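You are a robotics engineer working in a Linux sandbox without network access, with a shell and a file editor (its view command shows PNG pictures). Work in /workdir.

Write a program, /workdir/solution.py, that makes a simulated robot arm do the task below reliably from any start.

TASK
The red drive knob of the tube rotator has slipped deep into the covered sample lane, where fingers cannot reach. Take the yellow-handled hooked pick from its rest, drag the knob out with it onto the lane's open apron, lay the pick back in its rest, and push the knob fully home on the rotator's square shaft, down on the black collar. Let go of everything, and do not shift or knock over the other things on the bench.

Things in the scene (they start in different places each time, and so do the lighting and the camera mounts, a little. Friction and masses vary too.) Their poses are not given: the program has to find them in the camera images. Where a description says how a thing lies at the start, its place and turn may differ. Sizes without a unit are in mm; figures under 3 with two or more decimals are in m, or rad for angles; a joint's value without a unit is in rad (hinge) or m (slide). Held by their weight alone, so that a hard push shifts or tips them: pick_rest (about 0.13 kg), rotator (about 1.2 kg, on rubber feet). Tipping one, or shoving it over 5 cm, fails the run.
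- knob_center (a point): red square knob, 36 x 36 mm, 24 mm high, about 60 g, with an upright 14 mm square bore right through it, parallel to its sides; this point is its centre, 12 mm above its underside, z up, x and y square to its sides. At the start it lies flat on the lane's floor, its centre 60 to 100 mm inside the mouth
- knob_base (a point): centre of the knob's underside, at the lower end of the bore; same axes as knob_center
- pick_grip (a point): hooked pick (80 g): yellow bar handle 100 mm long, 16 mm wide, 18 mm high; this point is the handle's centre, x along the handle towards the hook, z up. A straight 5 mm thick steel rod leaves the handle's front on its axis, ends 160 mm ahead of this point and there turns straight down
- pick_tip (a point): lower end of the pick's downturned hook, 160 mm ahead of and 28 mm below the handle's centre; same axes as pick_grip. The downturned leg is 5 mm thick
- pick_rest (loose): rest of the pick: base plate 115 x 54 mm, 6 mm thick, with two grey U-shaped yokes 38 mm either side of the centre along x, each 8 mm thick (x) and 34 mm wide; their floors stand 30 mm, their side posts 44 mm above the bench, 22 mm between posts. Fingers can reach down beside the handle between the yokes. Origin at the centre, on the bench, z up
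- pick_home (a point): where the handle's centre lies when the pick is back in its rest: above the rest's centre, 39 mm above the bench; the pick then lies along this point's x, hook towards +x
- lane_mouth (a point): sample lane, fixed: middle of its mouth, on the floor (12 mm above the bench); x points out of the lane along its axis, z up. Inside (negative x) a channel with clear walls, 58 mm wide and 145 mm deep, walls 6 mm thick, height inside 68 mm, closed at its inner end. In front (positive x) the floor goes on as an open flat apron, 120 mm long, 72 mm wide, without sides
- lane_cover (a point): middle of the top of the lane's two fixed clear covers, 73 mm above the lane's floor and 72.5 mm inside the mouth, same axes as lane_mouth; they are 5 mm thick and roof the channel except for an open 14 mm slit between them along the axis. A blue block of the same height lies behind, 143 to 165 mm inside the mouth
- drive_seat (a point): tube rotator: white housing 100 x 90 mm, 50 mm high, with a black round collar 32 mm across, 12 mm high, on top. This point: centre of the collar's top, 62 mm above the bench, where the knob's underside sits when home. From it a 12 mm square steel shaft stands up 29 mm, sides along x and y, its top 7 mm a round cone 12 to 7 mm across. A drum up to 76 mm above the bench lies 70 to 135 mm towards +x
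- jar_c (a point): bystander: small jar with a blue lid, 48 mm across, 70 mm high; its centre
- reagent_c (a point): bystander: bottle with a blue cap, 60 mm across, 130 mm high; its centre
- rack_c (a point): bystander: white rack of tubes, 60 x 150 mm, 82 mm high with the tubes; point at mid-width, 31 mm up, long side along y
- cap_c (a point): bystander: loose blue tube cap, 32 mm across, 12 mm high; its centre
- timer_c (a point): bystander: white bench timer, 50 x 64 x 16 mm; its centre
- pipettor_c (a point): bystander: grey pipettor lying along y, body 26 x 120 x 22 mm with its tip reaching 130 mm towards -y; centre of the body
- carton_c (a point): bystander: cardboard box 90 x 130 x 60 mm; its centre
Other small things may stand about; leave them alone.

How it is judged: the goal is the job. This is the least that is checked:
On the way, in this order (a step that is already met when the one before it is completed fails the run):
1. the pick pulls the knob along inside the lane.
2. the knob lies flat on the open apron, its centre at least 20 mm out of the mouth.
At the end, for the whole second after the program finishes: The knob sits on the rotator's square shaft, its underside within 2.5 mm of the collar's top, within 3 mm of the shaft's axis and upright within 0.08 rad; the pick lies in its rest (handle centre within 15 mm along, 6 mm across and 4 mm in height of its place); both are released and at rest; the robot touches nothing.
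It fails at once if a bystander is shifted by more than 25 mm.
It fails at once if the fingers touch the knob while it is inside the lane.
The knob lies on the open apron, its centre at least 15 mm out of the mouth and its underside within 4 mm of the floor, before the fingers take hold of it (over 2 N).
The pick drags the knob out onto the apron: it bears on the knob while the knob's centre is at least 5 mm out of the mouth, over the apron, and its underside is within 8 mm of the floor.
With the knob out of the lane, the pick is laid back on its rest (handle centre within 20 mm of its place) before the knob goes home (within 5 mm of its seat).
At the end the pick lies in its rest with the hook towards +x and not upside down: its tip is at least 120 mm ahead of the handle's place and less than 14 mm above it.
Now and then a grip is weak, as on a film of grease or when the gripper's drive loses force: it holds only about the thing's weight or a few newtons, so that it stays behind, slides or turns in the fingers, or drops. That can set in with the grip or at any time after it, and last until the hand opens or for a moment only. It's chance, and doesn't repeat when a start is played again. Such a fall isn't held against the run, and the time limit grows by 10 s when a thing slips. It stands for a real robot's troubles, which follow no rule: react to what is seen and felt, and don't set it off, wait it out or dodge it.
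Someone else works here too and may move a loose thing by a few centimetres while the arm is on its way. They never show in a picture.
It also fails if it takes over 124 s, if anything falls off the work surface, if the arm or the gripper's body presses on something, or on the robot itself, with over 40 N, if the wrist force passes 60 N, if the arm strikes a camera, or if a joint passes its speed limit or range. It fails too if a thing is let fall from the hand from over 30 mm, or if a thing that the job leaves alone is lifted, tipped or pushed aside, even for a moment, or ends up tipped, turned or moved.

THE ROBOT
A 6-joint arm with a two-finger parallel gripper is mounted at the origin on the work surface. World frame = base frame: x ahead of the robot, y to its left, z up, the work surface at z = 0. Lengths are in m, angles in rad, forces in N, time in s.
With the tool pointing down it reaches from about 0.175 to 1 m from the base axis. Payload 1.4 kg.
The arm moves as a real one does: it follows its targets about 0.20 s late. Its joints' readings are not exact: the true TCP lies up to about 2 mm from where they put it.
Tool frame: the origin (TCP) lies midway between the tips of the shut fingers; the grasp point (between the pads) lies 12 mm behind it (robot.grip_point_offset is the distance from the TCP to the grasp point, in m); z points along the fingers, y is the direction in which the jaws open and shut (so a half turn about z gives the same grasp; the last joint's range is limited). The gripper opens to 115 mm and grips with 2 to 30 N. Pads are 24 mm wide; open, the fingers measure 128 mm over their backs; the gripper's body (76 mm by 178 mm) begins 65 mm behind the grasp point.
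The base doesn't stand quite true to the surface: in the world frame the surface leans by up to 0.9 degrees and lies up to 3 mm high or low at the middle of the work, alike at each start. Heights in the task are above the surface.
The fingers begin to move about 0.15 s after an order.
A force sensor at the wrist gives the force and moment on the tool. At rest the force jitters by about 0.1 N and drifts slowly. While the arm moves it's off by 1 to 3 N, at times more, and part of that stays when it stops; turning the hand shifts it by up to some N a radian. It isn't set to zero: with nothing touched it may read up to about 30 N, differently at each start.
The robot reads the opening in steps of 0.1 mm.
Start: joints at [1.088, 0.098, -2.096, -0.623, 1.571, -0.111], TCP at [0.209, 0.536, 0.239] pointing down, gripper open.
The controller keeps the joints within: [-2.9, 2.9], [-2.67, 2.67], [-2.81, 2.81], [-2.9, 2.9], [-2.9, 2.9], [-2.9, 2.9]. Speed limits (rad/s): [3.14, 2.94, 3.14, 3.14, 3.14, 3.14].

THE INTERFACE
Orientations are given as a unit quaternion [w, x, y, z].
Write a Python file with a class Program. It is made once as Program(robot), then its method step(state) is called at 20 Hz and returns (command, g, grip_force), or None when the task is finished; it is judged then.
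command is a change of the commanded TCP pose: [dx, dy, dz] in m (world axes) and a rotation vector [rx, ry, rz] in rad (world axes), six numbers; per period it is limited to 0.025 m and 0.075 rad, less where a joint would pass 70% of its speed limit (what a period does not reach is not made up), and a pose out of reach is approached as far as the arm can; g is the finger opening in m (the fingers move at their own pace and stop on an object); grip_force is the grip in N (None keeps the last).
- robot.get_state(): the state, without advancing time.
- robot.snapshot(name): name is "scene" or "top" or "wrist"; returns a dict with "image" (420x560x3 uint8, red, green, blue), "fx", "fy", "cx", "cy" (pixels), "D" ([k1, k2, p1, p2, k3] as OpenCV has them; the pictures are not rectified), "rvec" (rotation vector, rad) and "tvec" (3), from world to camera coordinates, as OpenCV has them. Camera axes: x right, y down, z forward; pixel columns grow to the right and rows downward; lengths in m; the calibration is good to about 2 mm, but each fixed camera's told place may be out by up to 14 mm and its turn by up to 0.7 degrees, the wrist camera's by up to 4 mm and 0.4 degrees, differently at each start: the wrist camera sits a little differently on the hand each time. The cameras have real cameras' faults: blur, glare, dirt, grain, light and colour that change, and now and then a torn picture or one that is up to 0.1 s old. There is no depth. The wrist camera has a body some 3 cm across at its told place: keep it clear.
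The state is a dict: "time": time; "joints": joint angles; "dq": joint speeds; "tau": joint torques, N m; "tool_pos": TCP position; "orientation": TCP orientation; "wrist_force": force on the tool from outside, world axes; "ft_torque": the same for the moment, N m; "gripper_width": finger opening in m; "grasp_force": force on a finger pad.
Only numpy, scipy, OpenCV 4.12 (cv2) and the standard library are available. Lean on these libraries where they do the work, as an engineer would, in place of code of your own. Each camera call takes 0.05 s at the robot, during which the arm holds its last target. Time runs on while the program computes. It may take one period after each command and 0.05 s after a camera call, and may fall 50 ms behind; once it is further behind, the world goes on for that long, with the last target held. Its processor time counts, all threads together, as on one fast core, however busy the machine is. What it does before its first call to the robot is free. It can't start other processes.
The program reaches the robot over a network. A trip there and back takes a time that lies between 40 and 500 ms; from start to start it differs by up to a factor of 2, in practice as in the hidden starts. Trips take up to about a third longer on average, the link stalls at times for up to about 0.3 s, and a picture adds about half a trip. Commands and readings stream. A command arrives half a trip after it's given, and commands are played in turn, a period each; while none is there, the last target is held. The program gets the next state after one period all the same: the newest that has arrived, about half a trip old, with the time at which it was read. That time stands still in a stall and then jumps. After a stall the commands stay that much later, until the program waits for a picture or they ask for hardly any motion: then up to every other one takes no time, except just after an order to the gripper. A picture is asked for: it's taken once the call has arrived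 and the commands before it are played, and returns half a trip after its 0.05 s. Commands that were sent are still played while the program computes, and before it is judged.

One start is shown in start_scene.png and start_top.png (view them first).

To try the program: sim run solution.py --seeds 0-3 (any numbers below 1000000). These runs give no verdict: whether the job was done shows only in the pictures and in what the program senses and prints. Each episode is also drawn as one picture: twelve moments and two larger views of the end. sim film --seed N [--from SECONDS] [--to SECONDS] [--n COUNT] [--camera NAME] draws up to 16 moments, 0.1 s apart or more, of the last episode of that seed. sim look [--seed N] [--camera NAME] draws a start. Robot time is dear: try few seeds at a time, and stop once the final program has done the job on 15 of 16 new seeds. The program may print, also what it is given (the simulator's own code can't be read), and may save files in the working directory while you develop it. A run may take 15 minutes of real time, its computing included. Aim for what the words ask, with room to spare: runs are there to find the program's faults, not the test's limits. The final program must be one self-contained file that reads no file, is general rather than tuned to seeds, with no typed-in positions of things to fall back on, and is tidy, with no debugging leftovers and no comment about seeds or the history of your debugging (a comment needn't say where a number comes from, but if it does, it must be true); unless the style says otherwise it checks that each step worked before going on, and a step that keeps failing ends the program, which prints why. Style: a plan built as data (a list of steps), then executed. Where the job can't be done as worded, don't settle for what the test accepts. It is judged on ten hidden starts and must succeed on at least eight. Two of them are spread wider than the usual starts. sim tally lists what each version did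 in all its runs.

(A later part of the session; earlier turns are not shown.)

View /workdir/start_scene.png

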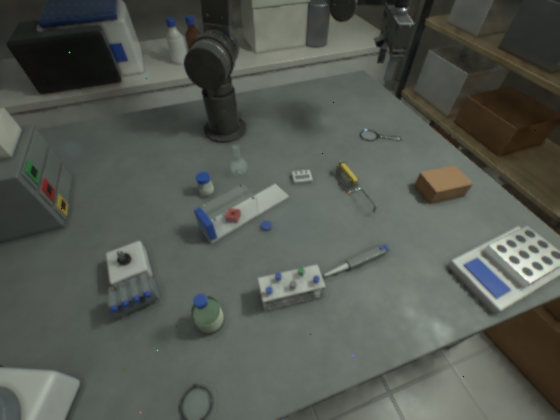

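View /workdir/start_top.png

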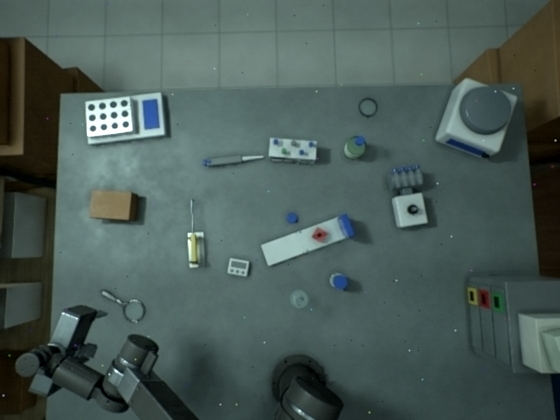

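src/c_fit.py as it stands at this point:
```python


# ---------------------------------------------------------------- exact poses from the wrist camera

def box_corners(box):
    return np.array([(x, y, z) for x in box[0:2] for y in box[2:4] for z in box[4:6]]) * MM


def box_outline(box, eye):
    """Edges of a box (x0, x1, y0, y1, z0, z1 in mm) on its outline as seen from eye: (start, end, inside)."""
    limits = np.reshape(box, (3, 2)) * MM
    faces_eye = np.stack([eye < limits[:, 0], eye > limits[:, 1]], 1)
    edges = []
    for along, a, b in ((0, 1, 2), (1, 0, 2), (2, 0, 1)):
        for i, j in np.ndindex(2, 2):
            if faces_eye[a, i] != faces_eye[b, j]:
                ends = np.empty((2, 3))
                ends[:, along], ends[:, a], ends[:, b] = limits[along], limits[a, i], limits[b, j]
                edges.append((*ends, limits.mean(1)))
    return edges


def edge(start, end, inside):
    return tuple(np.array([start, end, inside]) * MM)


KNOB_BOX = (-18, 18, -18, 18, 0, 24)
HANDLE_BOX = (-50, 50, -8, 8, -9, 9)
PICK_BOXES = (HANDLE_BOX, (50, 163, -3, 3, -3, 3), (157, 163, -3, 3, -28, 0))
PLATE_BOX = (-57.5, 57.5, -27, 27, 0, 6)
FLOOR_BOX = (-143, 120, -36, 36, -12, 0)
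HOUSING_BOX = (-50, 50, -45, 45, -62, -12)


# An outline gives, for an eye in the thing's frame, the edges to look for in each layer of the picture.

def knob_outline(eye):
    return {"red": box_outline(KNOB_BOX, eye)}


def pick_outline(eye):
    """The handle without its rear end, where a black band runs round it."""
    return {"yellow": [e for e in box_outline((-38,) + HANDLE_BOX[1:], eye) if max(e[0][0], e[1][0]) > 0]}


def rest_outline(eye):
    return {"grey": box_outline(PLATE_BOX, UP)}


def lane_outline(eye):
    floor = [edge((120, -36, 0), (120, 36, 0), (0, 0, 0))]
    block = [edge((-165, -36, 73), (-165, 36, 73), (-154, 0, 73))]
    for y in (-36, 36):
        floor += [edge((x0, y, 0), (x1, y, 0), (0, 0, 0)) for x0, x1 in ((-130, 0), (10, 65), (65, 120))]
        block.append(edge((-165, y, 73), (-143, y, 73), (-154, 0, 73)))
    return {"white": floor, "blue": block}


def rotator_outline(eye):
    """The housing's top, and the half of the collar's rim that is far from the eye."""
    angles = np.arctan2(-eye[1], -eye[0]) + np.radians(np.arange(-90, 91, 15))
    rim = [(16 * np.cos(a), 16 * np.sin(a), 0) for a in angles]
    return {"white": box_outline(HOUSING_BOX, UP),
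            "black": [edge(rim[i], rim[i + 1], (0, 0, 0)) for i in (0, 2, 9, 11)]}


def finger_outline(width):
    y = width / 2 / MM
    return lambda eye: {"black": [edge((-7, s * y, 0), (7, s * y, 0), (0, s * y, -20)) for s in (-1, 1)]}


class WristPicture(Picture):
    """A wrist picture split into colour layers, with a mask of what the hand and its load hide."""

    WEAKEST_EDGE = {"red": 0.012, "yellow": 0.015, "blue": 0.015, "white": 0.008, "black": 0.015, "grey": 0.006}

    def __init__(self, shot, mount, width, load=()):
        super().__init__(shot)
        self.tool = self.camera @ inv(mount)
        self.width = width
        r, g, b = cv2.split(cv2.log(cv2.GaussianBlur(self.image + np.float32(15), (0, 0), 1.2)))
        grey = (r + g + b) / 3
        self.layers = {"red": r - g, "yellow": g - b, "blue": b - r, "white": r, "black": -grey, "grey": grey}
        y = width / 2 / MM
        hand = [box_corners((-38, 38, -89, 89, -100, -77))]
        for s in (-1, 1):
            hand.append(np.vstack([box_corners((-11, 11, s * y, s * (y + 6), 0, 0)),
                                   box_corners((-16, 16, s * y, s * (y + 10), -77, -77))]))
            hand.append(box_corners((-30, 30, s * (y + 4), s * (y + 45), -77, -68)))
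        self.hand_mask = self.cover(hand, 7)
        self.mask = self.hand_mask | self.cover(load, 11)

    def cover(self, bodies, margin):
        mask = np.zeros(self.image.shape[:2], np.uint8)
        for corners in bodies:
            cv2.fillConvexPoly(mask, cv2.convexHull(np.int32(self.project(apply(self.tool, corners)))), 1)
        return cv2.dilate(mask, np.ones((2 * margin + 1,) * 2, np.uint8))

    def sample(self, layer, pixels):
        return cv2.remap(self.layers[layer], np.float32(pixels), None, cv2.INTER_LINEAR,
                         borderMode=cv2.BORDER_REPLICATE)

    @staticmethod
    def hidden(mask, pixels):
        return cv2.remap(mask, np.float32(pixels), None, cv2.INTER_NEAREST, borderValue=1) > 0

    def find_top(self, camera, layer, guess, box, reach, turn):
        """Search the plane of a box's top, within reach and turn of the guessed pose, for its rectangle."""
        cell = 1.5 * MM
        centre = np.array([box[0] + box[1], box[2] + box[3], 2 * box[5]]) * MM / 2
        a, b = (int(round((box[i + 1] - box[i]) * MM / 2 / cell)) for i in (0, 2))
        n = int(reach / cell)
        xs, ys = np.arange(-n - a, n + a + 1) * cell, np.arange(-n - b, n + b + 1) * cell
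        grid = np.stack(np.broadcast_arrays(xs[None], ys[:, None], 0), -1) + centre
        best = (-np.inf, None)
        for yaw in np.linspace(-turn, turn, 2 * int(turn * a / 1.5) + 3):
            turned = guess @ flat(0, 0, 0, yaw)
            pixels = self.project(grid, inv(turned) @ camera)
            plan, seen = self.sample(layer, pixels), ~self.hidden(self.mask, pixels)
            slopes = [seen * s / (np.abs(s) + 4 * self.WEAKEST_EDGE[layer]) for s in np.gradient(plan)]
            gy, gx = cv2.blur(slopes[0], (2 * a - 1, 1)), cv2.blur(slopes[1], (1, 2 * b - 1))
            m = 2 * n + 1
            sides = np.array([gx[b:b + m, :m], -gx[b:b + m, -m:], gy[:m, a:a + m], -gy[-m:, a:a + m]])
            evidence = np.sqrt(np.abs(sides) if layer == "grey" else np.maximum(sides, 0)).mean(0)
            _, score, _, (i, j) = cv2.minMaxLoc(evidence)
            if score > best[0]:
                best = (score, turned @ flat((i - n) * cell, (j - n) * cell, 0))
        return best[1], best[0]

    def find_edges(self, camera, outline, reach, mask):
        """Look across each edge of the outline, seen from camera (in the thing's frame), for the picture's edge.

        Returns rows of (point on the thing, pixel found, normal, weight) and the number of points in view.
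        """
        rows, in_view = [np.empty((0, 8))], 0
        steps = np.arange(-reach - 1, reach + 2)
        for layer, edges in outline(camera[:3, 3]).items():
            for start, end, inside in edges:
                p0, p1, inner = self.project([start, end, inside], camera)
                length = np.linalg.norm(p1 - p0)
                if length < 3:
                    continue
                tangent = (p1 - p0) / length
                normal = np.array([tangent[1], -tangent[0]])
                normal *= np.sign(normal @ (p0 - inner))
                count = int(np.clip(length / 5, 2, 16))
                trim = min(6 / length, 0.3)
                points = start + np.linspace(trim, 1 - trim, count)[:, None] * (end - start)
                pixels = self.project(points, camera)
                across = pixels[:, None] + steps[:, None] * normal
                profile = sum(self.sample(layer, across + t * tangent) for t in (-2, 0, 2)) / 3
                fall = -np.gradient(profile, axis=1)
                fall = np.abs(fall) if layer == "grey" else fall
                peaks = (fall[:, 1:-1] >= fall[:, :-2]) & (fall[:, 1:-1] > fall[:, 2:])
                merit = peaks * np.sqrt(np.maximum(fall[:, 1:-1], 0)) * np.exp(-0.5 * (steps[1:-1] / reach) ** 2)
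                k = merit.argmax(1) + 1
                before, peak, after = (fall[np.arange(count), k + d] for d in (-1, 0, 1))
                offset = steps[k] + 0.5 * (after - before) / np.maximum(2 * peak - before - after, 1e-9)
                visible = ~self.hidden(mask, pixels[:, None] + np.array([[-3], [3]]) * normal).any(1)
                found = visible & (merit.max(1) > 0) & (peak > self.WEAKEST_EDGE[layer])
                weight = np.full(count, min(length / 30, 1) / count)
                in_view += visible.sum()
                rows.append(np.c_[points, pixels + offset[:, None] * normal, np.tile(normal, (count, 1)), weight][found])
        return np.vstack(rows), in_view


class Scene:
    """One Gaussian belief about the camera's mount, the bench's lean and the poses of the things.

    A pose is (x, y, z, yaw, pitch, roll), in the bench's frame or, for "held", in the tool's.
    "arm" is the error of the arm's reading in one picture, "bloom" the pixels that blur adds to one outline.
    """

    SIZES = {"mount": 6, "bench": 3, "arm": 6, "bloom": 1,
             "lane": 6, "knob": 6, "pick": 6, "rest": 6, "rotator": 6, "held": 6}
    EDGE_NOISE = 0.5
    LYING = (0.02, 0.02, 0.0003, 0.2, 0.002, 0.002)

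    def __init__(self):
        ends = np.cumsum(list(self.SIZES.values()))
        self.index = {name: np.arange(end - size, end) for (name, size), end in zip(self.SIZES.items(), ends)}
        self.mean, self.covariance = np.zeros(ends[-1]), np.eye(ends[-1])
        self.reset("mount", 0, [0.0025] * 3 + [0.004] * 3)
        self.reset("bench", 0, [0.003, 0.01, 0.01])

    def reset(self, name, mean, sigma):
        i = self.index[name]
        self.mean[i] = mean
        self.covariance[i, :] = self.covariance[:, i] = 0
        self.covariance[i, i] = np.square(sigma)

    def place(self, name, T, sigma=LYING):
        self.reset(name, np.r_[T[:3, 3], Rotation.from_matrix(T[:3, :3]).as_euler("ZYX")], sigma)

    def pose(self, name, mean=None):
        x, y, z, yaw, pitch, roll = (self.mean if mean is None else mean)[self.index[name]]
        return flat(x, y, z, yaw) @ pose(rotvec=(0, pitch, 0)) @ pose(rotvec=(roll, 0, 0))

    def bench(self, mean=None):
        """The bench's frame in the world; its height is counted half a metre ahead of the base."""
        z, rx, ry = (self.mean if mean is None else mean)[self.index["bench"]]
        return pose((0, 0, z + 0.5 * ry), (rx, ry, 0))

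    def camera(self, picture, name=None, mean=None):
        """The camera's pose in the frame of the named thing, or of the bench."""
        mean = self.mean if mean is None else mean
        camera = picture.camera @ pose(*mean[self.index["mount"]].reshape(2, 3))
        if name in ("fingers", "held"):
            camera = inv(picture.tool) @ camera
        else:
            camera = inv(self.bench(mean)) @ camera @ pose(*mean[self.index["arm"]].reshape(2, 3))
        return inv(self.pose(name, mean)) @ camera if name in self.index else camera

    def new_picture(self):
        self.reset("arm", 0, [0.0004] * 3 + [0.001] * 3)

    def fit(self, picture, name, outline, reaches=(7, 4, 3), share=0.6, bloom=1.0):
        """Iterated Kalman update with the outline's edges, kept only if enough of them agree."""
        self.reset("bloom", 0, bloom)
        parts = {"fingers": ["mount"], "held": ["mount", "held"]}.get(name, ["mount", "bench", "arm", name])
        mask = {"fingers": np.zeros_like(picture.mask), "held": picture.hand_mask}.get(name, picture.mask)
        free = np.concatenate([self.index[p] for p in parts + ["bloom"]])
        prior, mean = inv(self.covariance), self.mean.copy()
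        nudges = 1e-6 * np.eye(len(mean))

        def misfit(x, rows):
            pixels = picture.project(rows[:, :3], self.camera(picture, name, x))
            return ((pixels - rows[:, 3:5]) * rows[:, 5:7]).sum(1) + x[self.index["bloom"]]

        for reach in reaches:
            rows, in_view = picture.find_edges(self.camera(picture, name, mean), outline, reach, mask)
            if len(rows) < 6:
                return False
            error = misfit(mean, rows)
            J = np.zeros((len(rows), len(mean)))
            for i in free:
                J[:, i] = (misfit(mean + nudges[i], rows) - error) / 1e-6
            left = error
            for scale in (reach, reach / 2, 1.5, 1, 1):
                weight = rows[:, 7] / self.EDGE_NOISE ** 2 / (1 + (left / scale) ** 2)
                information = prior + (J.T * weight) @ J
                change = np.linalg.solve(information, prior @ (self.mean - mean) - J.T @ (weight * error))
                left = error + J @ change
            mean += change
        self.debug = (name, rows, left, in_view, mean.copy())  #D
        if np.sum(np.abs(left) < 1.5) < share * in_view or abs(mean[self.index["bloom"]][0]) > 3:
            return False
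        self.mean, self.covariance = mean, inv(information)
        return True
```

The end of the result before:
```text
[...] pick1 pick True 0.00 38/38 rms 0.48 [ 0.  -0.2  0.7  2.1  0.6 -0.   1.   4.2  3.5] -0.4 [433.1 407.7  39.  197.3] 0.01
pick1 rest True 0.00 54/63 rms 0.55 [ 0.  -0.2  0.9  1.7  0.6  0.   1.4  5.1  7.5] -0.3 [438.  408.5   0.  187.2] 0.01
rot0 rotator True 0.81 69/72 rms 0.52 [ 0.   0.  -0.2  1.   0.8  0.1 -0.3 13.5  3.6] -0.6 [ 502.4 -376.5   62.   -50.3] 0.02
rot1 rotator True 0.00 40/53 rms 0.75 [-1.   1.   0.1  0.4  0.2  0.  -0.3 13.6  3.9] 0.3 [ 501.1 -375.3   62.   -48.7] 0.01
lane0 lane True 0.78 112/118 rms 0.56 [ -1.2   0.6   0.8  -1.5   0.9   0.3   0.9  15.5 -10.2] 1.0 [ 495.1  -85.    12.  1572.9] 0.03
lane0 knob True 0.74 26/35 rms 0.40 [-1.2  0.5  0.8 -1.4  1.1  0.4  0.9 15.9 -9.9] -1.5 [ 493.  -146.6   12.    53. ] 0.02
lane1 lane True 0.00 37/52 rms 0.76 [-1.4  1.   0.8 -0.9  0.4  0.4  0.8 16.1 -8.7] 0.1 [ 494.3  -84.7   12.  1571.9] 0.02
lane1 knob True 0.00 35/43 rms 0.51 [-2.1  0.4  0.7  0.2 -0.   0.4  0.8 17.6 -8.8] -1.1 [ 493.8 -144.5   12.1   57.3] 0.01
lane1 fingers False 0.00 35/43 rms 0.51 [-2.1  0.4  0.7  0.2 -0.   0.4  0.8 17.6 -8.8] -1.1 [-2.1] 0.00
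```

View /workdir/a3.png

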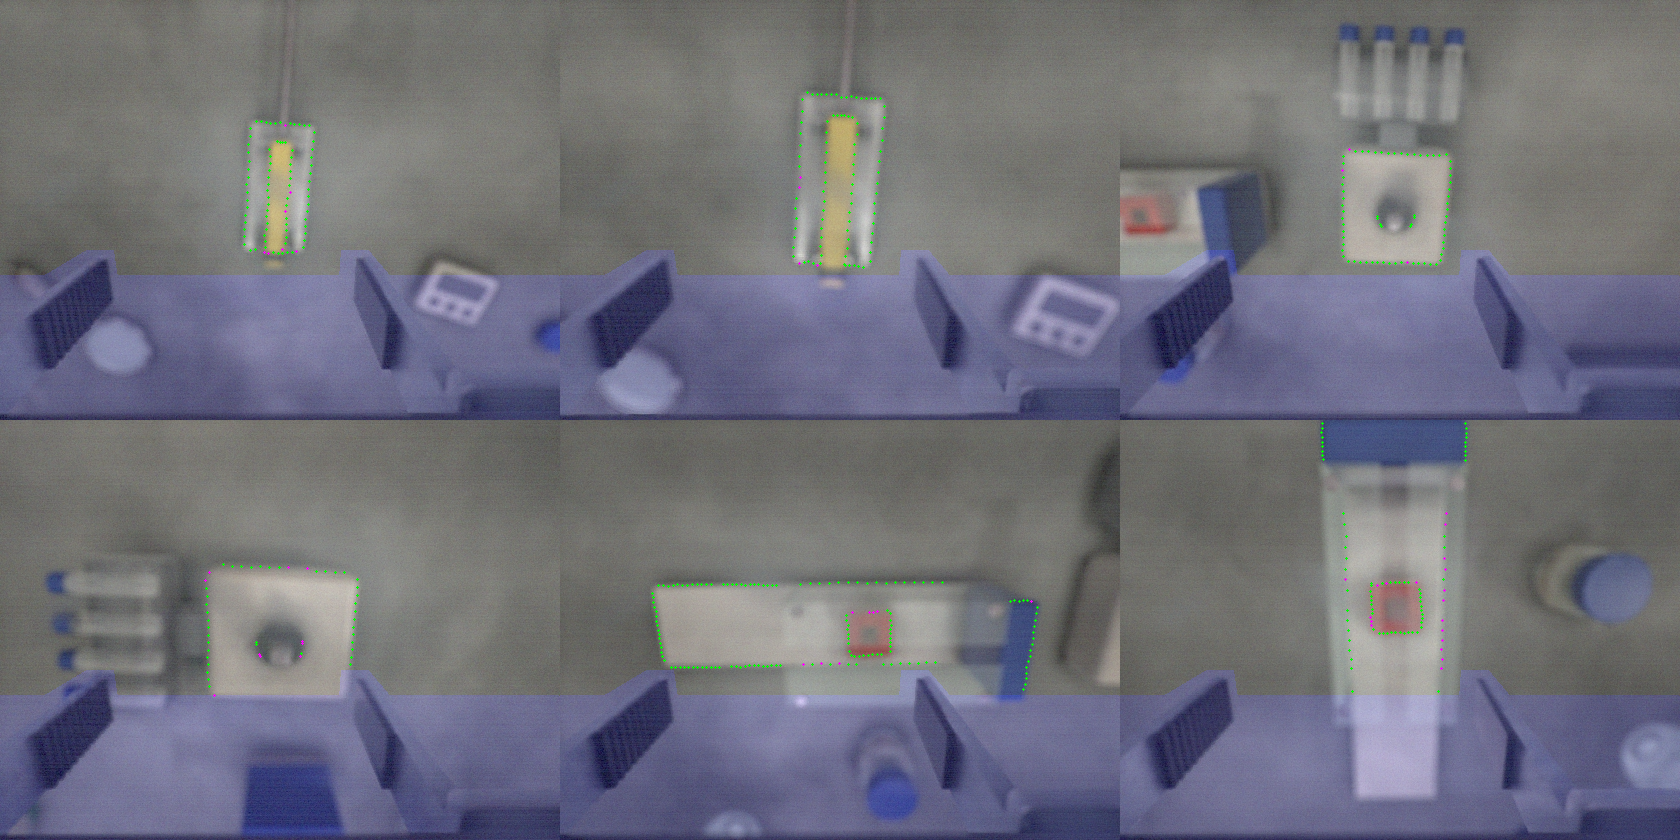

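```bash
cd /workdir; python3 - <<'E'
s=open('src/c_fit.py').read()
s=s.replace("(-38, 38, -89, 89, -100, -77)","(-38, 14, -89, 89, -80, -77)").replace("(-30, 30, s * (y + 4), s * (y + 45), -77, -68)","(-18, 18, s * (y + 4), s * (y + 45), -72, -70)").replace("(-16, 16, s * y","(-14, 14, s * y")
s=s.replace("((-130, 0), (10, 65), (65, 120))","((10, 65), (65, 120))")
s=s.replace('"bloom": 1,','"bloom": 2,').replace("adds to one outline.","adds to an outline's layers.")
s=s.replace("np.empty((0, 8))","np.empty((0, 9))").replace("for layer, edges in outline(camera[:3, 3]).items():","for number, (layer, edges) in enumerate(outline(camera[:3, 3]).items()):")
s=s.replace("""                weight = np.full(count, min(length / 30, 1) / count)
""","""                shared = np.tile([*normal, min(length / 30, 1) / count, number], (count, 1))
""").replace("np.tile(normal, (count, 1)), weight][found]","shared][found]").replace("normal, weight) and","normal, weight, layer) and")
s=s.replace('+ x[self.index["bloom"]]','+ x[self.index["bloom"]][rows[:, 8].astype(int)]').replace('abs(mean[self.index["bloom"]][0]) > 3','np.abs(mean[self.index["bloom"]]).max() > 3.5')
s=s.replace("""        self.debug = (name, rows, left, in_view, mean.copy())  #D
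""","""        DBG.fit(picture, name, rows, left, in_view, mean, self)  #D
""")
open('src/c_fit.py','w').write(s)
E
cat > src/d_arm.py <<'E'


# ---------------------------------------------------------------- the arm

class Failed(Exception):
    """A step did not work; resume names the step to go on from, if not the one the plan gives."""

    def __init__(self, why, resume=None):
        super().__init__(why)
        self.resume = resume


class Arm:
    """Motions in the world frame, as generators that yield one command a period."""

    TURN_SPEED = 1.35

    def __init__(self, state):
        self.state = state
        self.target = self.tool
        self.opening, self.grip_force = OPEN, GRIP_FORCE
        self.watch = None

    @property
    def tool(self):
        turn = Rotation.from_quat(np.roll(self.state["orientation"], -1))
        return pose(self.state["tool_pos"], turn.as_rotvec())

    @property
    def width(self):
        return self.state["gripper_width"]

    @staticmethod
    def wrist_turn(T):
        """The hand's yaw relative to the direction of the arm: about what the last joint has to give."""
        return wrap(yaw_of(T) - np.arctan2(T[1, 3], T[0, 3]))

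    def send(self, T):
        command = np.r_[T[:3, 3] - self.target[:3, 3], rotvec_of(T @ inv(self.target))]
        self.target = T
        yield command, self.opening, self.grip_force
        if self.watch:
            self.watch()

    def wait(self, seconds):
        for _ in range(round(seconds / DT)):
            yield from self.send(self.target)

    def move(self, goal, speed):
        """Straight line with soft ends; the hand turns the way that keeps the last joint in its range."""
        start = self.target
        shift = goal[:3, 3] - start[:3, 3]
        yaw0, yaw1 = (self.wrist_turn(T) + np.arctan2(T[1, 3], T[0, 3]) for T in (start, goal))
        lean = rotvec_of(inv(flat(0, 0, 0, yaw1 - yaw0) @ start) @ goal)
        length, angle = np.linalg.norm(shift), np.hypot(yaw1 - yaw0, np.linalg.norm(lean))
        duration = max(np.pi / 2 * length / speed, np.pi / 2 * angle / self.TURN_SPEED, 2 * np.sqrt(length), 0.15)
        for phase in np.linspace(0, np.pi, int(np.ceil(duration / DT)) + 1)[1:]:
            share = (1 - np.cos(phase)) / 2
            T = flat(0, 0, 0, share * (yaw1 - yaw0)) @ start @ pose(rotvec=share * lean)
            T[:3, 3] = start[:3, 3] + share * shift
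            yield from self.send(T)

    def settle(self):
        """Wait until the readings show the arm at rest near its target."""
        yield from self.wait(0.45)
        for _ in range(20):
            near = np.linalg.norm(self.state["tool_pos"] - self.target[:3, 3]) < 2 * MM
            if near and np.abs(self.state["dq"]).max() < 0.015:
                return
            yield from self.wait(DT)

    def feel(self, periods=4):
        """Mean force and moment at the wrist."""
        readings = []
        for _ in range(periods):
            yield from self.wait(DT)
            readings.append(self.wrench)
        return np.mean(readings, 0)

    @property
    def wrench(self):
        return np.r_[self.state["wrist_force"], self.state["ft_torque"]]

    def creep(self, goal, speed, touched):
        """Steady line to goal. If touched(wrench) twice running, go back to where that was felt and return False."""
        start = self.target
        shift, turn = goal[:3, 3] - start[:3, 3], rotvec_of(inv(start) @ goal)
        count = int(np.linalg.norm(shift) / speed / DT) + 1
        felt = 0
        for i in range(1, count + 10):
            share = min(i / count, 1)
            yield from self.send(pose(share * shift) @ start @ pose(rotvec=share * turn))
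            felt = felt + 1 if touched(self.wrench) else 0
            if felt == 2:
                yield from self.send(self.tool)
                return False
        return True

    def set_fingers(self, opening):
        """Order an opening and wait until the fingers have stopped."""
        self.opening, before = opening, self.width
        yield from self.wait(0.4)
        since, width = self.state["time"], self.width
        for _ in range(30):
            yield from self.wait(DT)
            if abs(self.width - width) > 0.3 * MM or abs(self.width - before) < MM:
                since, width = self.state["time"], self.width
            if abs(self.width - opening) < 2 * MM or self.state["time"] - since > 0.14:
                return
E
cat > src/e_task.py <<'E'


# ---------------------------------------------------------------- the job

OPEN, GRIP_FORCE = 0.115, 30.0
FAST, CARRY, SLOW = 0.45, 0.30, 0.12
TRAVEL_HEIGHT = 0.15
FLOOR, HOME_HEIGHT, SEAT_HEIGHT = 12 * MM, 39 * MM, 62 * MM
TIP = pose((160 * MM, 0, -28 * MM))
# The hand leans back on the pick, so that the wrist camera sees the hook.
PICK_GRASP = pose((10 * MM, 0, 0), (0, np.radians(-24), 0)) @ DOWN @ pose((0, 0, 17 * MM))
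KNOB_GRASP = pose((0, 0, 7 * MM)) @ DOWN
DRAG_TO = 68 * MM

# name: layer, box whose top is searched for, outline
THINGS = {
    "lane": ("white", FLOOR_BOX, lane_outline),
    "knob": ("red", KNOB_BOX, knob_outline),
    "pick": ("yellow", (-41,) + HANDLE_BOX[1:], pick_outline),
    "rest": ("grey", PLATE_BOX, rest_outline),
    "rotator": ("white", HOUSING_BOX, rotator_outline),
}


class Job:
    """The steps of the plan. Poses here are in the bench's frame."""

    def __init__(self, robot, state):
        self.robot, self.arm, self.scene = robot, Arm(state), Scene()
        self.mount = None
        self.load = ()

    @property
    def hand(self):
        return inv(self.scene.bench()) @ self.arm.target

    def move(self, goal, speed=SLOW):
        yield from self.arm.move(self.scene.bench() @ goal, speed)

    def creep(self, goal, speed, touched):
        return (yield from self.arm.creep(self.scene.bench() @ goal, speed, touched))

    def travel(self, goal):
        speed = CARRY if self.load else FAST
        if np.linalg.norm((goal - self.hand)[:2, 3]) > 0.06:
            if self.hand[2, 3] < TRAVEL_HEIGHT - 0.015:
                yield from self.move(at_height(self.hand, TRAVEL_HEIGHT), speed)
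            if goal[2, 3] < TRAVEL_HEIGHT - 0.015:
                yield from self.move(at_height(goal, TRAVEL_HEIGHT), speed)
        yield from self.move(goal, speed)

    def over(self, T, height=TRAVEL_HEIGHT):
        """The upright hand pose, turned as T is, that puts the camera straight over T."""
        return flat(*T[:2, 3], height, yaw_of(T)) @ DOWN @ flat(*-self.mount[:2, 3], 0)

    def look(self):
        yield from self.arm.wait(0.4)
        shot = self.robot.snapshot("wrist")
        self.arm.state = self.robot.get_state()
        load = [apply(self.scene.pose("held"), box_corners(box)) for box in self.load]
        picture = WristPicture(shot, self.mount, self.arm.width, load)
        DBG.picture(picture, shot, self)  #D
        self.arm.target = picture.tool
        self.scene.new_picture()
        return picture

    def locate(self, picture, name, reach=0.045, turn=0.3):
        layer, box, outline = THINGS[name]
        known = self.scene.pose(name)
        found, score = picture.find_top(self.scene.camera(picture), layer, known, box, reach, turn)
        change = inv(known) @ found
        DBG.say("search", name, score, change[:2, 3] / MM, np.degrees(yaw_of(change)))  #D
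        if np.linalg.norm(change[:2, 3]) > 5 * MM or abs(yaw_of(change)) > 0.12:
            self.scene.place(name, found)
        return self.scene.fit(picture, name, outline)

    def survey(self):
        self.mount = inv(self.arm.tool) @ Picture(self.robot.snapshot("wrist")).camera
        bench = BenchMap(Picture(self.robot.snapshot("top")))
        lane, _ = bench.find(LANE_PLAN, FLOOR)
        self.scene.place("lane", lane)
        self.scene.place("knob", lane @ flat(-0.08, 0, 0))
        self.scene.place("pick", at_height(bench.find(HANDLE_PLAN, 0.044, np.pi, (.2, .8, 0, .6))[0], HOME_HEIGHT))
        self.scene.place("rotator", at_height(bench.find(ROTATOR_PLAN, 0.05, np.pi)[0], SEAT_HEIGHT))
        yield from self.arm.wait(DT)

    def measure_lane(self):
        for view in (flat(0.08, 0, 0), flat(-0.02, 0, 0, -np.pi / 2) @ flat(0.01, 0, 0)):
            yield from self.travel(self.over(self.scene.pose("lane") @ view))
            picture = yield from self.look()
            self.scene.fit(picture, "fingers", finger_outline(picture.width), (12, 4, 3), bloom=0.3)
            self.locate(picture, "lane", 0.035, 0.1)
            self.locate(picture, "knob", 0.045, 0.8)

    def take_pick(self):
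        yield from self.travel(self.over(self.scene.pose("pick") @ flat(0.03, 0, 0), 0.136))
        picture = yield from self.look()
        self.scene.fit(picture, "fingers", finger_outline(picture.width), (12, 4, 3), bloom=0.3)
        self.locate(picture, "pick")
        self.scene.place("rest", at_height(self.scene.pose("pick"), 0))
        self.locate(picture, "rest", 0.012, 0.08)
        self.arm.opening = 0.045
        yield from self.move(raised(self.scene.pose("pick") @ PICK_GRASP, 0.04), CARRY)
        picture = yield from self.look()
        self.locate(picture, "pick")
        yield from self.move(self.scene.pose("pick") @ PICK_GRASP)
        yield from self.arm.wait(0.15)
        yield from self.arm.set_fingers(0)
        self.load = PICK_BOXES
        self.scene.place("held", inv(PICK_GRASP), (0.002, 0.0003, 0.002, 0.003, 0.02, 0.003))
        picture = yield from self.look()
        self.scene.fit(picture, "held", pick_outline)
        yield from self.move(raised(self.hand, 0.035))
        self.scene.place("held", inv(PICK_GRASP), (0.005, 0.0003, 0.005, 0.003, 0.1, 0.003))
        picture = yield from self.look()
        self.scene.fit(picture, "held", pick_outline)

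    def hook_pose(self, x, y, z, pitch):
        """The hand's pose with the hook's tip at (x, y, z) in the lane's frame, pitched down by degrees."""
        tip = flat(x, y, z, np.pi) @ pose(rotvec=(0, np.radians(pitch), 0))
        return self.scene.pose("lane") @ tip @ inv(TIP) @ PICK_GRASP

    def knob_in_lane(self):
        return (inv(self.scene.pose("lane")) @ self.scene.pose("knob"))[:2, 3]

    def hook_knob(self):
        x, y = self.knob_in_lane()
        yield from self.travel(self.hook_pose(x, 0, 0.09, 4))
        picture = yield from self.look()
        self.locate(picture, "knob")
        self.scene.place("held", inv(PICK_GRASP), (0.005, 0.0003, 0.005, 0.003, 0.1, 0.003))
        self.scene.fit(picture, "held", pick_outline)
        x, y = self.knob_in_lane()
        DBG.say("knob in lane", x / MM, y / MM)  #D
        zero = yield from self.arm.feel()
        touched = lambda w: np.linalg.norm((w - zero)[3:]) > 0.2
        for goal, speed in ((self.hook_pose(x, np.clip(y, -0.0015, 0.0015), 0.036, 4), 0.04),
                            (self.hook_pose(x, y, 0.028, 4), 0.03), (self.hook_pose(x, y, 0.009, 4), 0.02)):
            if not (yield from self.creep(goal, speed, touched)):
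                raise Failed("the hook met something")
            yield from self.look()

    def drag_knob(self):
        x, y = self.knob_in_lane()
        yield from self.move(self.hook_pose(DRAG_TO + 0.005, 0, 0.009, 9), 0.09)
        yield from self.look()
        yield from self.move(self.hook_pose(DRAG_TO + 0.002, 0, 0.009, 9))
        yield from self.move(self.hook_pose(DRAG_TO, 0, 0.05, 4))
        self.scene.place("knob", pose(self.scene.pose("lane")[:3, :2] @ (DRAG_TO - x, -y)) @ self.scene.pose("knob"))
        yield from self.move(self.hook_pose(DRAG_TO, 0, 0.115, 4), CARRY)
        picture = yield from self.look()
        self.locate(picture, "knob", 0.03, 0.8)
        DBG.say("knob in lane", self.knob_in_lane() / MM)  #D

    def return_pick(self):
        home = raised(self.scene.pose("rest"), HOME_HEIGHT)
        yield from self.travel(home @ flat(-0.03, 0.02, 0.115) @ PICK_GRASP)
        picture = yield from self.look()
        self.locate(picture, "rest")
        yield from self.move(home @ flat(-0.03, 0.03, 0.05) @ PICK_GRASP)
        picture = yield from self.look()
        self.locate(picture, "rest")
        home = raised(self.scene.pose("rest"), HOME_HEIGHT)
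        yield from self.move(raised(home @ PICK_GRASP, 0.02))
        yield from self.arm.settle()
        zero = yield from self.arm.feel()
        yield from self.creep(home @ PICK_GRASP, 0.015, lambda w: (w - zero)[2] > 3)
        yield from self.arm.set_fingers(0.045)
        self.load = ()
        yield from self.move(raised(self.hand, 0.05))
        self.arm.opening = OPEN
        yield from self.move(self.over(home @ flat(0.03, 0, 0), 0.136), FAST)
        self.scene.place("pick", home)
        picture = yield from self.look()
        self.locate(picture, "pick")
        self.locate(picture, "rest")

    def take_knob(self):
        lane = self.scene.pose("lane")
        knob = self.scene.pose("knob")
        yaw = yaw_of(lane) + np.pi + wrap(yaw_of(knob) - yaw_of(lane), np.pi / 2)
        self.scene.place("knob", flat(*knob[:3, 3], yaw))
        yield from self.travel(self.over(self.scene.pose("knob") @ flat(0.01, 0, 0), 0.09))
        picture = yield from self.look()
        self.locate(picture, "knob")
        self.arm.opening = 0.065
        yield from self.move(raised(self.scene.pose("knob") @ KNOB_GRASP, 0.035), CARRY)
        picture = yield from self.look()
        self.locate(picture, "knob")
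        yield from self.move(self.scene.pose("knob") @ KNOB_GRASP)
        yield from self.arm.wait(0.15)
        yield from self.arm.set_fingers(0)
        self.load = (KNOB_BOX,)
        yield from self.move(raised(self.hand, 0.02))
        self.scene.place("held", inv(KNOB_GRASP), (0.003, 0.0003, 0.002, 0.003, 0.02, 0.003))
        picture = yield from self.look()
        self.scene.fit(picture, "held", knob_outline)

    def seat_knob(self):
        turn = flat(0, 0, 0, -np.pi / 2)
        yield from self.travel(self.over(self.scene.pose("rotator") @ turn @ flat(0.015, 0, 0)))
        picture = yield from self.look()
        self.locate(picture, "rotator")
        yield from self.move(raised(self.scene.pose("rotator") @ turn @ KNOB_GRASP, 0.036), CARRY)
        picture = yield from self.look()
        self.locate(picture, "rotator")
        self.scene.fit(picture, "held", knob_outline)
        seat = self.scene.pose("rotator") @ turn @ KNOB_GRASP
        yield from self.move(raised(seat, 0.032))
        zero = yield from self.arm.feel()
        yield from self.creep(raised(seat, -0.004), 0.008, lambda w: (w - zero)[2] > 10)
        yield from self.arm.settle()
        DBG.say("seated", (inv(seat) @ self.hand)[:3, 3] / MM)  #D
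        yield from self.arm.set_fingers(0.065)
        self.load = ()
        yield from self.move(raised(self.hand, 0.05))
        self.arm.opening = OPEN
        yield from self.move(self.over(self.scene.pose("rotator") @ turn @ flat(0.015, 0, 0), 0.12), CARRY)
        picture = yield from self.look()


class Program:
    def __init__(self, robot):
        self.robot, self.job = robot, None

    def run(self):
        for name in "survey measure_lane take_pick hook_knob drag_knob return_pick take_knob seat_knob".split():
            DBG.say("STEP", name)
            try:
                yield from getattr(self.job, name)()
            except Failed as e:
                print(e)
                return

    def step(self, state):
        if self.job is None:
            self.job = Job(self.robot, state)
            self.commands = self.run()
        self.job.arm.state = state
        return DBG.step(self, state)  #D
        return next(self.commands, None)
E
cat > src/z_dbg.py <<'E'

import pickle, traceback
class Dbg:
    def __init__(s): s.log=[];s.pics=[];s.lines=[];s.t=0;s.tag=None;s.stepname='';s.tops=[]
    def say(s,*a):
        if a[0]=='STEP': s.stepname=a[1]
        s.lines.append('%6.2f '%s.t+' '.join(x if isinstance(x,str) else str(np.round(x,2 if np.ndim(x)==0 else 1).tolist()) for x in a))
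    def picture(s,p,shot,job):
        p.dbg={'shot':shot,'fits':[],'t':job.arm.state['time'],'step':s.stepname,'mask':np.packbits(p.mask),'width':p.width,'mount':job.mount,'mean':job.scene.mean.copy(),'cov':job.scene.covariance.copy(),'load':job.load};s.pics.append(p.dbg);s.say('PIC %d'%(len(s.pics)-1))
    def fit(s,p,name,rows,left,nv,mean,sc):
        if hasattr(p,'dbg'): p.dbg['fits'].append((rows,left))
        v=mean[sc.index[name]]*np.r_[[1e3]*3,[57.3]*3] if name in sc.index else ''
        s.say('  fit',name,'%d/%d'%((abs(left)<1.5).sum(),nv),np.median(abs(left)),v,'bl',mean[sc.index['bloom']],'mb',mean[:9]*1e3)
    def step(s,prog,st):
        if s.tag is None: s.tag='%d'%(abs(st['wrist_force'][2]*1e6)%1e6);print('TAG',s.tag)
        s.t=st['time']
        try: o=next(prog.commands,None)
        except Exception: print(traceback.format_exc());o=None
        s.log.append((st,prog.job.arm.target.copy(),s.stepname,prog.job.arm.opening))
        if o is None or (s.t>121 and len(s.log)%60==0): pickle.dump((s.log,s.pics,s.lines,s.tops),open('d/r_%s.pkl'%s.tag,'wb'))
        return o
DBG=Dbg()
E
cat > go.sh <<'E'
#!/bin/bash
# builds solution.py (clean) and dev.py (same code plus logging), runs dev.py
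cd /workdir; cat src/[a-f]_*.py | grep -v '#D$' > solution.py; cat src/[a-f]_*.py src/z_dbg.py > dev.py
[ -z "$1" ] && exit
sim run dev.py --seeds $1 > out.txt
awk '/^seed .*:/{s=$2+0} /TAG/{print "mv d/r_"$2".pkl d/seed"s".pkl"}' out.txt | sh
grep -v 'TAG\|printed:\|drawn' out.txt | sed 's/(forces smoothed.*limit)//'; grep drawn out.txt | tail -1
E
cat > show.py <<'E'
import pickle,sys,cv2,numpy as np
np.set_printoptions(precision=1,suppress=True,linewidth=200)
log,pics,lines,tops=pickle.load(open('d/seed%s.pkl'%sys.argv[1],'rb'));m=sys.argv[2]
if 'l' in m: print('\n'.join(lines))
if m=='f':
    a,b,k=map(float,sys.argv[3:6])
    for st,T,n,g in log[::int(k)]:
        if a<=st['time']<=b: print('%.2f'%st['time'],n,st['tool_pos']*1e3,(T[:3,3]-st['tool_pos'])*1e3,'F',st['wrist_force'],'M',st['ft_torque']*100,'w %.1f g %.1f'%(st['gripper_width']*1e3,st['grasp_force']))
if 'p' in m:
    ids=[int(x) for x in sys.argv[3:]] or range(len(pics));ims=[]
    for i in ids:
        p=pics[i];im=p['shot']['image'].copy()
        cv2.drawContours(im,cv2.findContours(np.unpackbits(p['mask']).reshape(420,560),cv2.RETR_LIST,1)[0],-1,(90,90,200),1)
        for rows,left in p['fits']:
            for r,l in zip(rows,left): cv2.circle(im,tuple(np.round(r[3:5]).astype(int)),1,(0,255,0) if abs(l)<1.5 else (255,0,255),-1)
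        cv2.putText(im,'%d %s %.1f'%(i,p['step'],p['t']),(5,412),0,.6,(255,255,255),1);ims.append(im)
    c=3 if len(ims)<=9 else 4 if len(ims)<=16 else 5
    ims+=[ims[0]*0]*(-len(ims)%c);A=np.vstack([np.hstack(ims[i:i+c]) for i in range(0,len(ims),c)])
    if c>3:A=cv2.resize(A,None,fx=3.5/c,fy=3.5/c,interpolation=cv2.INTER_AREA)
    cv2.imwrite('a.png',A[...,::-1])
E
chmod +x go.sh; time ./go.sh 4; python3 show.py 4 lp
```

View /workdir/a.png

```text
seed 4: ran (63.33 s, 0.78 s of it while the program computed)
  peaks : {'wrist_N': 43.39, 'joint_speed': 0.51}
1 run
seed 4 drawn, picture: /workdir/pics/film_13_4.png
  0.00 STEP survey
  1.47 STEP measure_lane
  3.96 PIC 0
  3.96   fit fingers 10/10 0.08  bl [0.0, 0.0] mb [-1.0, 0.3, -0.9, -0.2, -0.6, 0.0, 0.0, 0.0, 0.0]
  3.96 search lane 0.8 [4.5, -10.5] 0.0
  3.96   fit lane 70/70 0.21 [551.9, 33.2, 12.0, 80.0, 0.0, -0.0] bl [1.2, 0.0] mb [-1.0, 0.2, -0.8, -0.1, -0.8, -0.0, 1.5, 0.3, -1.3]
  3.96 search knob 0.75 [11.1, -11.8] -13.1
  3.96   fit knob 25/33 0.31 [541.0, -40.4, 12.0, 69.3, 0.0, -0.0] bl [-1.5, 0.0] mb [-0.9, 0.2, -0.9, -0.2, -0.9, -0.1, 0.6, 0.4, -2.2]
  6.78 PIC 1
  6.78   fit fingers 10/10 0.17  bl [-0.1, 0.0] mb [-1.0, 0.2, -0.7, -0.2, -0.9, -0.0, 0.6, 0.3, -2.2]
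  6.78 search lane 0.8 [0.0, -3.0] 0.0
  6.78   fit lane 95/95 0.2 [552.1, 31.7, 12.0, 80.0, -0.0, 0.0] bl [1.1, -1.4] mb [-1.4, 1.6, -0.4, -0.8, 1.1, 0.6, -1.6, 5.6, -1.3]
  6.78 search knob 0.8 [-0.0, 0.0] 0.0
  6.78   fit knob 25/40 0.39 [540.5, -43.4, 12.0, 67.9, -0.0, -0.0] bl [-0.9, 0.0] mb [-1.4, 1.4, -0.4, -1.3, 1.1, 0.5, -1.8, 5.9, -1.7]
  6.78 STEP take_pick
  8.75 PIC 2
  8.75   fit fingers 10/10 0.07  bl [0.0, 0.0] mb [-1.4, 1.4, -0.4, -1.3, 1.0, 0.4, -1.8, 5.9, -1.8]
  8.75 search pick 0.83 [6.1, 2.7] -2.46
  8.75   fit pick 32/36 0.39 [456.4, 324.1, 39.0, -3.4, 0.0, -0.0] bl [-0.6, 0.0] mb [-1.4, 1.4, -0.5, -1.3, 1.1, 0.4, -1.8, 5.4, -1.9]
  8.75 search rest 0.78 [-0.0, 0.0] -0.0
  8.75   fit rest 51/58 0.34 [457.5, 323.9, 0.0, -3.7, -0.0, -0.0] bl [0.4, 0.0] mb [-1.4, 1.4, -0.5, -1.3, 1.0, 0.4, -1.8, 5.4, -2.2]
 10.23 PIC 3
 10.23 search pick 0.61 [1.5, -1.5] 0.0
 10.23   fit pick 17/36 0.6 [456.9, 323.5, 39.0, -3.5, 0.0, 0.0] bl [-0.4, 0.0] mb [-1.4, 1.6, -0.5, -0.8, 1.6, 1.9, -1.7, 3.5, -2.9]
 12.49 PIC 4
 12.49   fit held 11/17 0.55 [-9.1, -0.1, -21.2, -0.0, -24.0, 180.0] bl [-0.4, 0.0] mb [-1.3, 1.4, -0.4, -1.3, 0.9, 0.6, -1.8, 5.4, -2.2]
 13.80 PIC 5
 13.80   fit held 11/17 0.47 [-10.1, 0.0, -18.8, 0.0, -26.5, 180.0] bl [-0.2, 0.0] mb [-1.4, 1.4, -0.5, -1.4, 1.1, 0.5, -1.8, 5.4, -2.2]
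 13.80 STEP hook_knob
 17.55 PIC 6
 17.55 search knob 0.45 [-0.3, 3.0] 5.73
 17.55   fit knob 15/17 0.38 [540.4, -43.9, 12.0, 68.0, -0.0, -0.0] bl [-0.8, 0.0] mb [-1.5, 1.6, -0.5, -1.9, 1.9, 1.6, -1.7, 4.6, -2.8]
 17.55   fit held 10/17 0.64 [-10.1, -0.0, -20.0, -0.0, -26.0, 180.0] bl [-0.7, 0.0] mb [-1.5, 1.6, -0.5, -1.9, 1.9, 1.8, -1.7, 4.6, -2.7]
 17.55 knob in lane -76.09 -1.55
 20.37 PIC 7
 21.92 PIC 8
 24.13 PIC 9
 24.13 STEP drag_knob
 27.51 PIC 10
 29.39 PIC 11
 29.39 search knob 0.54 [2.0, 7.4] -26.19
 29.39   fit knob 6/19 1.14 [562.6, 96.5, 12.0, 49.3, -0.0, -0.0] bl [0.1, 0.0] mb [-1.5, 1.6, -0.5, -1.9, 1.9, 1.6, -1.7, 4.7, -2.8]
 29.39 knob in lane [71.5, 6.8]
 29.39 STEP return_pick
 32.16 PIC 12
 32.16 search rest 0.65 [1.5, -0.1] -2.15
 32.16   fit rest 35/35 0.16 [457.4, 323.7, 0.0, -3.9, -0.0, -0.0] bl [0.8, 0.0] mb [-1.4, 1.6, -0.5, -1.8, 1.8, 1.8, -1.6, 6.6, -2.4]
 33.84 PIC 13
 33.84 search rest 0.66 [7.5, 0.0] -0.0
 33.84   fit rest 33/34 0.18 [463.0, 323.1, 0.0, -3.7, -0.0, -0.0] bl [0.3, 0.0] mb [-1.4, 1.6, -0.5, -1.8, 1.7, 1.8, -1.6, 7.0, -2.4]
 40.08 PIC 14
 40.08 search pick 0.84 [1.5, -0.0] -0.0
 40.08   fit pick 32/36 0.31 [463.1, 323.4, 39.0, -3.7, -0.0, -0.0] bl [-0.7, 0.0] mb [-1.4, 1.6, -0.5, -1.8, 1.8, 1.8, -1.6, 6.7, -2.4]
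 40.08 search rest 0.86 [-6.0, 0.0] -0.0
 40.08   fit rest 56/58 0.33 [457.7, 323.9, 0.0, -3.6, -0.0, -0.0] bl [0.5, 0.0] mb [-1.4, 1.6, -0.5, -1.8, 1.7, 1.8, -1.6, 7.8, -1.7]
 40.08 STEP take_knob
 44.40 PIC 15
 44.40 search knob 0.77 [-2.2, 7.2] 17.19
 44.40   fit knob 47/48 0.24 [563.3, 99.3, 12.0, -100.0, -0.0, -0.0] bl [-1.2, 0.0] mb [-1.4, 1.6, -0.5, -1.8, 1.7, 1.9, -1.6, 7.5, -1.3]
 45.98 PIC 16
 45.98 search knob 0.87 [1.5, 0.0] -0.0
 45.98   fit knob 45/54 0.36 [563.5, 99.0, 11.9, -100.5, -0.0, -0.0] bl [-2.1, 0.0] mb [-1.5, 1.8, -0.5, -1.4, 1.9, 0.9, -1.9, 6.4, -0.2]
 48.51 PIC 17
 48.51   fit held 28/32 0.24 [-0.4, 0.2, 9.5, 0.0, 0.1, -180.0] bl [-0.8, 0.0] mb [-1.6, 1.8, -0.5, -1.4, 2.3, 0.8, -1.9, 6.3, -0.2]
 48.51 STEP seat_knob
 51.76 PIC 18
 51.76 search rotator 0.87 [12.6, -6.4] 4.91
 51.76   fit rotator 57/72 0.51 [520.8, -271.5, 62.0, 3.8, -0.0, -0.0] bl [-1.1, -0.7] mb [-1.6, 1.8, -0.5, -1.2, 2.3, 0.9, -2.3, 9.8, -1.9]
 53.18 PIC 19
 53.18 search rotator 0.69 [0.0, -3.0] 0.0
 53.18   fit rotator 34/44 0.55 [520.4, -271.2, 62.0, 3.8, -0.0, -0.0] bl [-0.7, 0.0] mb [-1.6, 1.6, -0.5, -2.1, 2.3, 1.5, -2.0, 6.5, -0.3]
 53.18   fit held 19/32 1.08 [-0.4, 0.3, 9.7, -0.0, 0.3, -180.0] bl [0.3, 0.0] mb [-1.6, 1.6, -0.5, -2.2, 2.5, 1.7, -2.0, 6.5, -0.2]
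 59.22 seated [1.3, -0.7, -0.6]
 61.50 PIC 20

real	0m54.072s
user	0m0.055s
sys	0m0.017s
```

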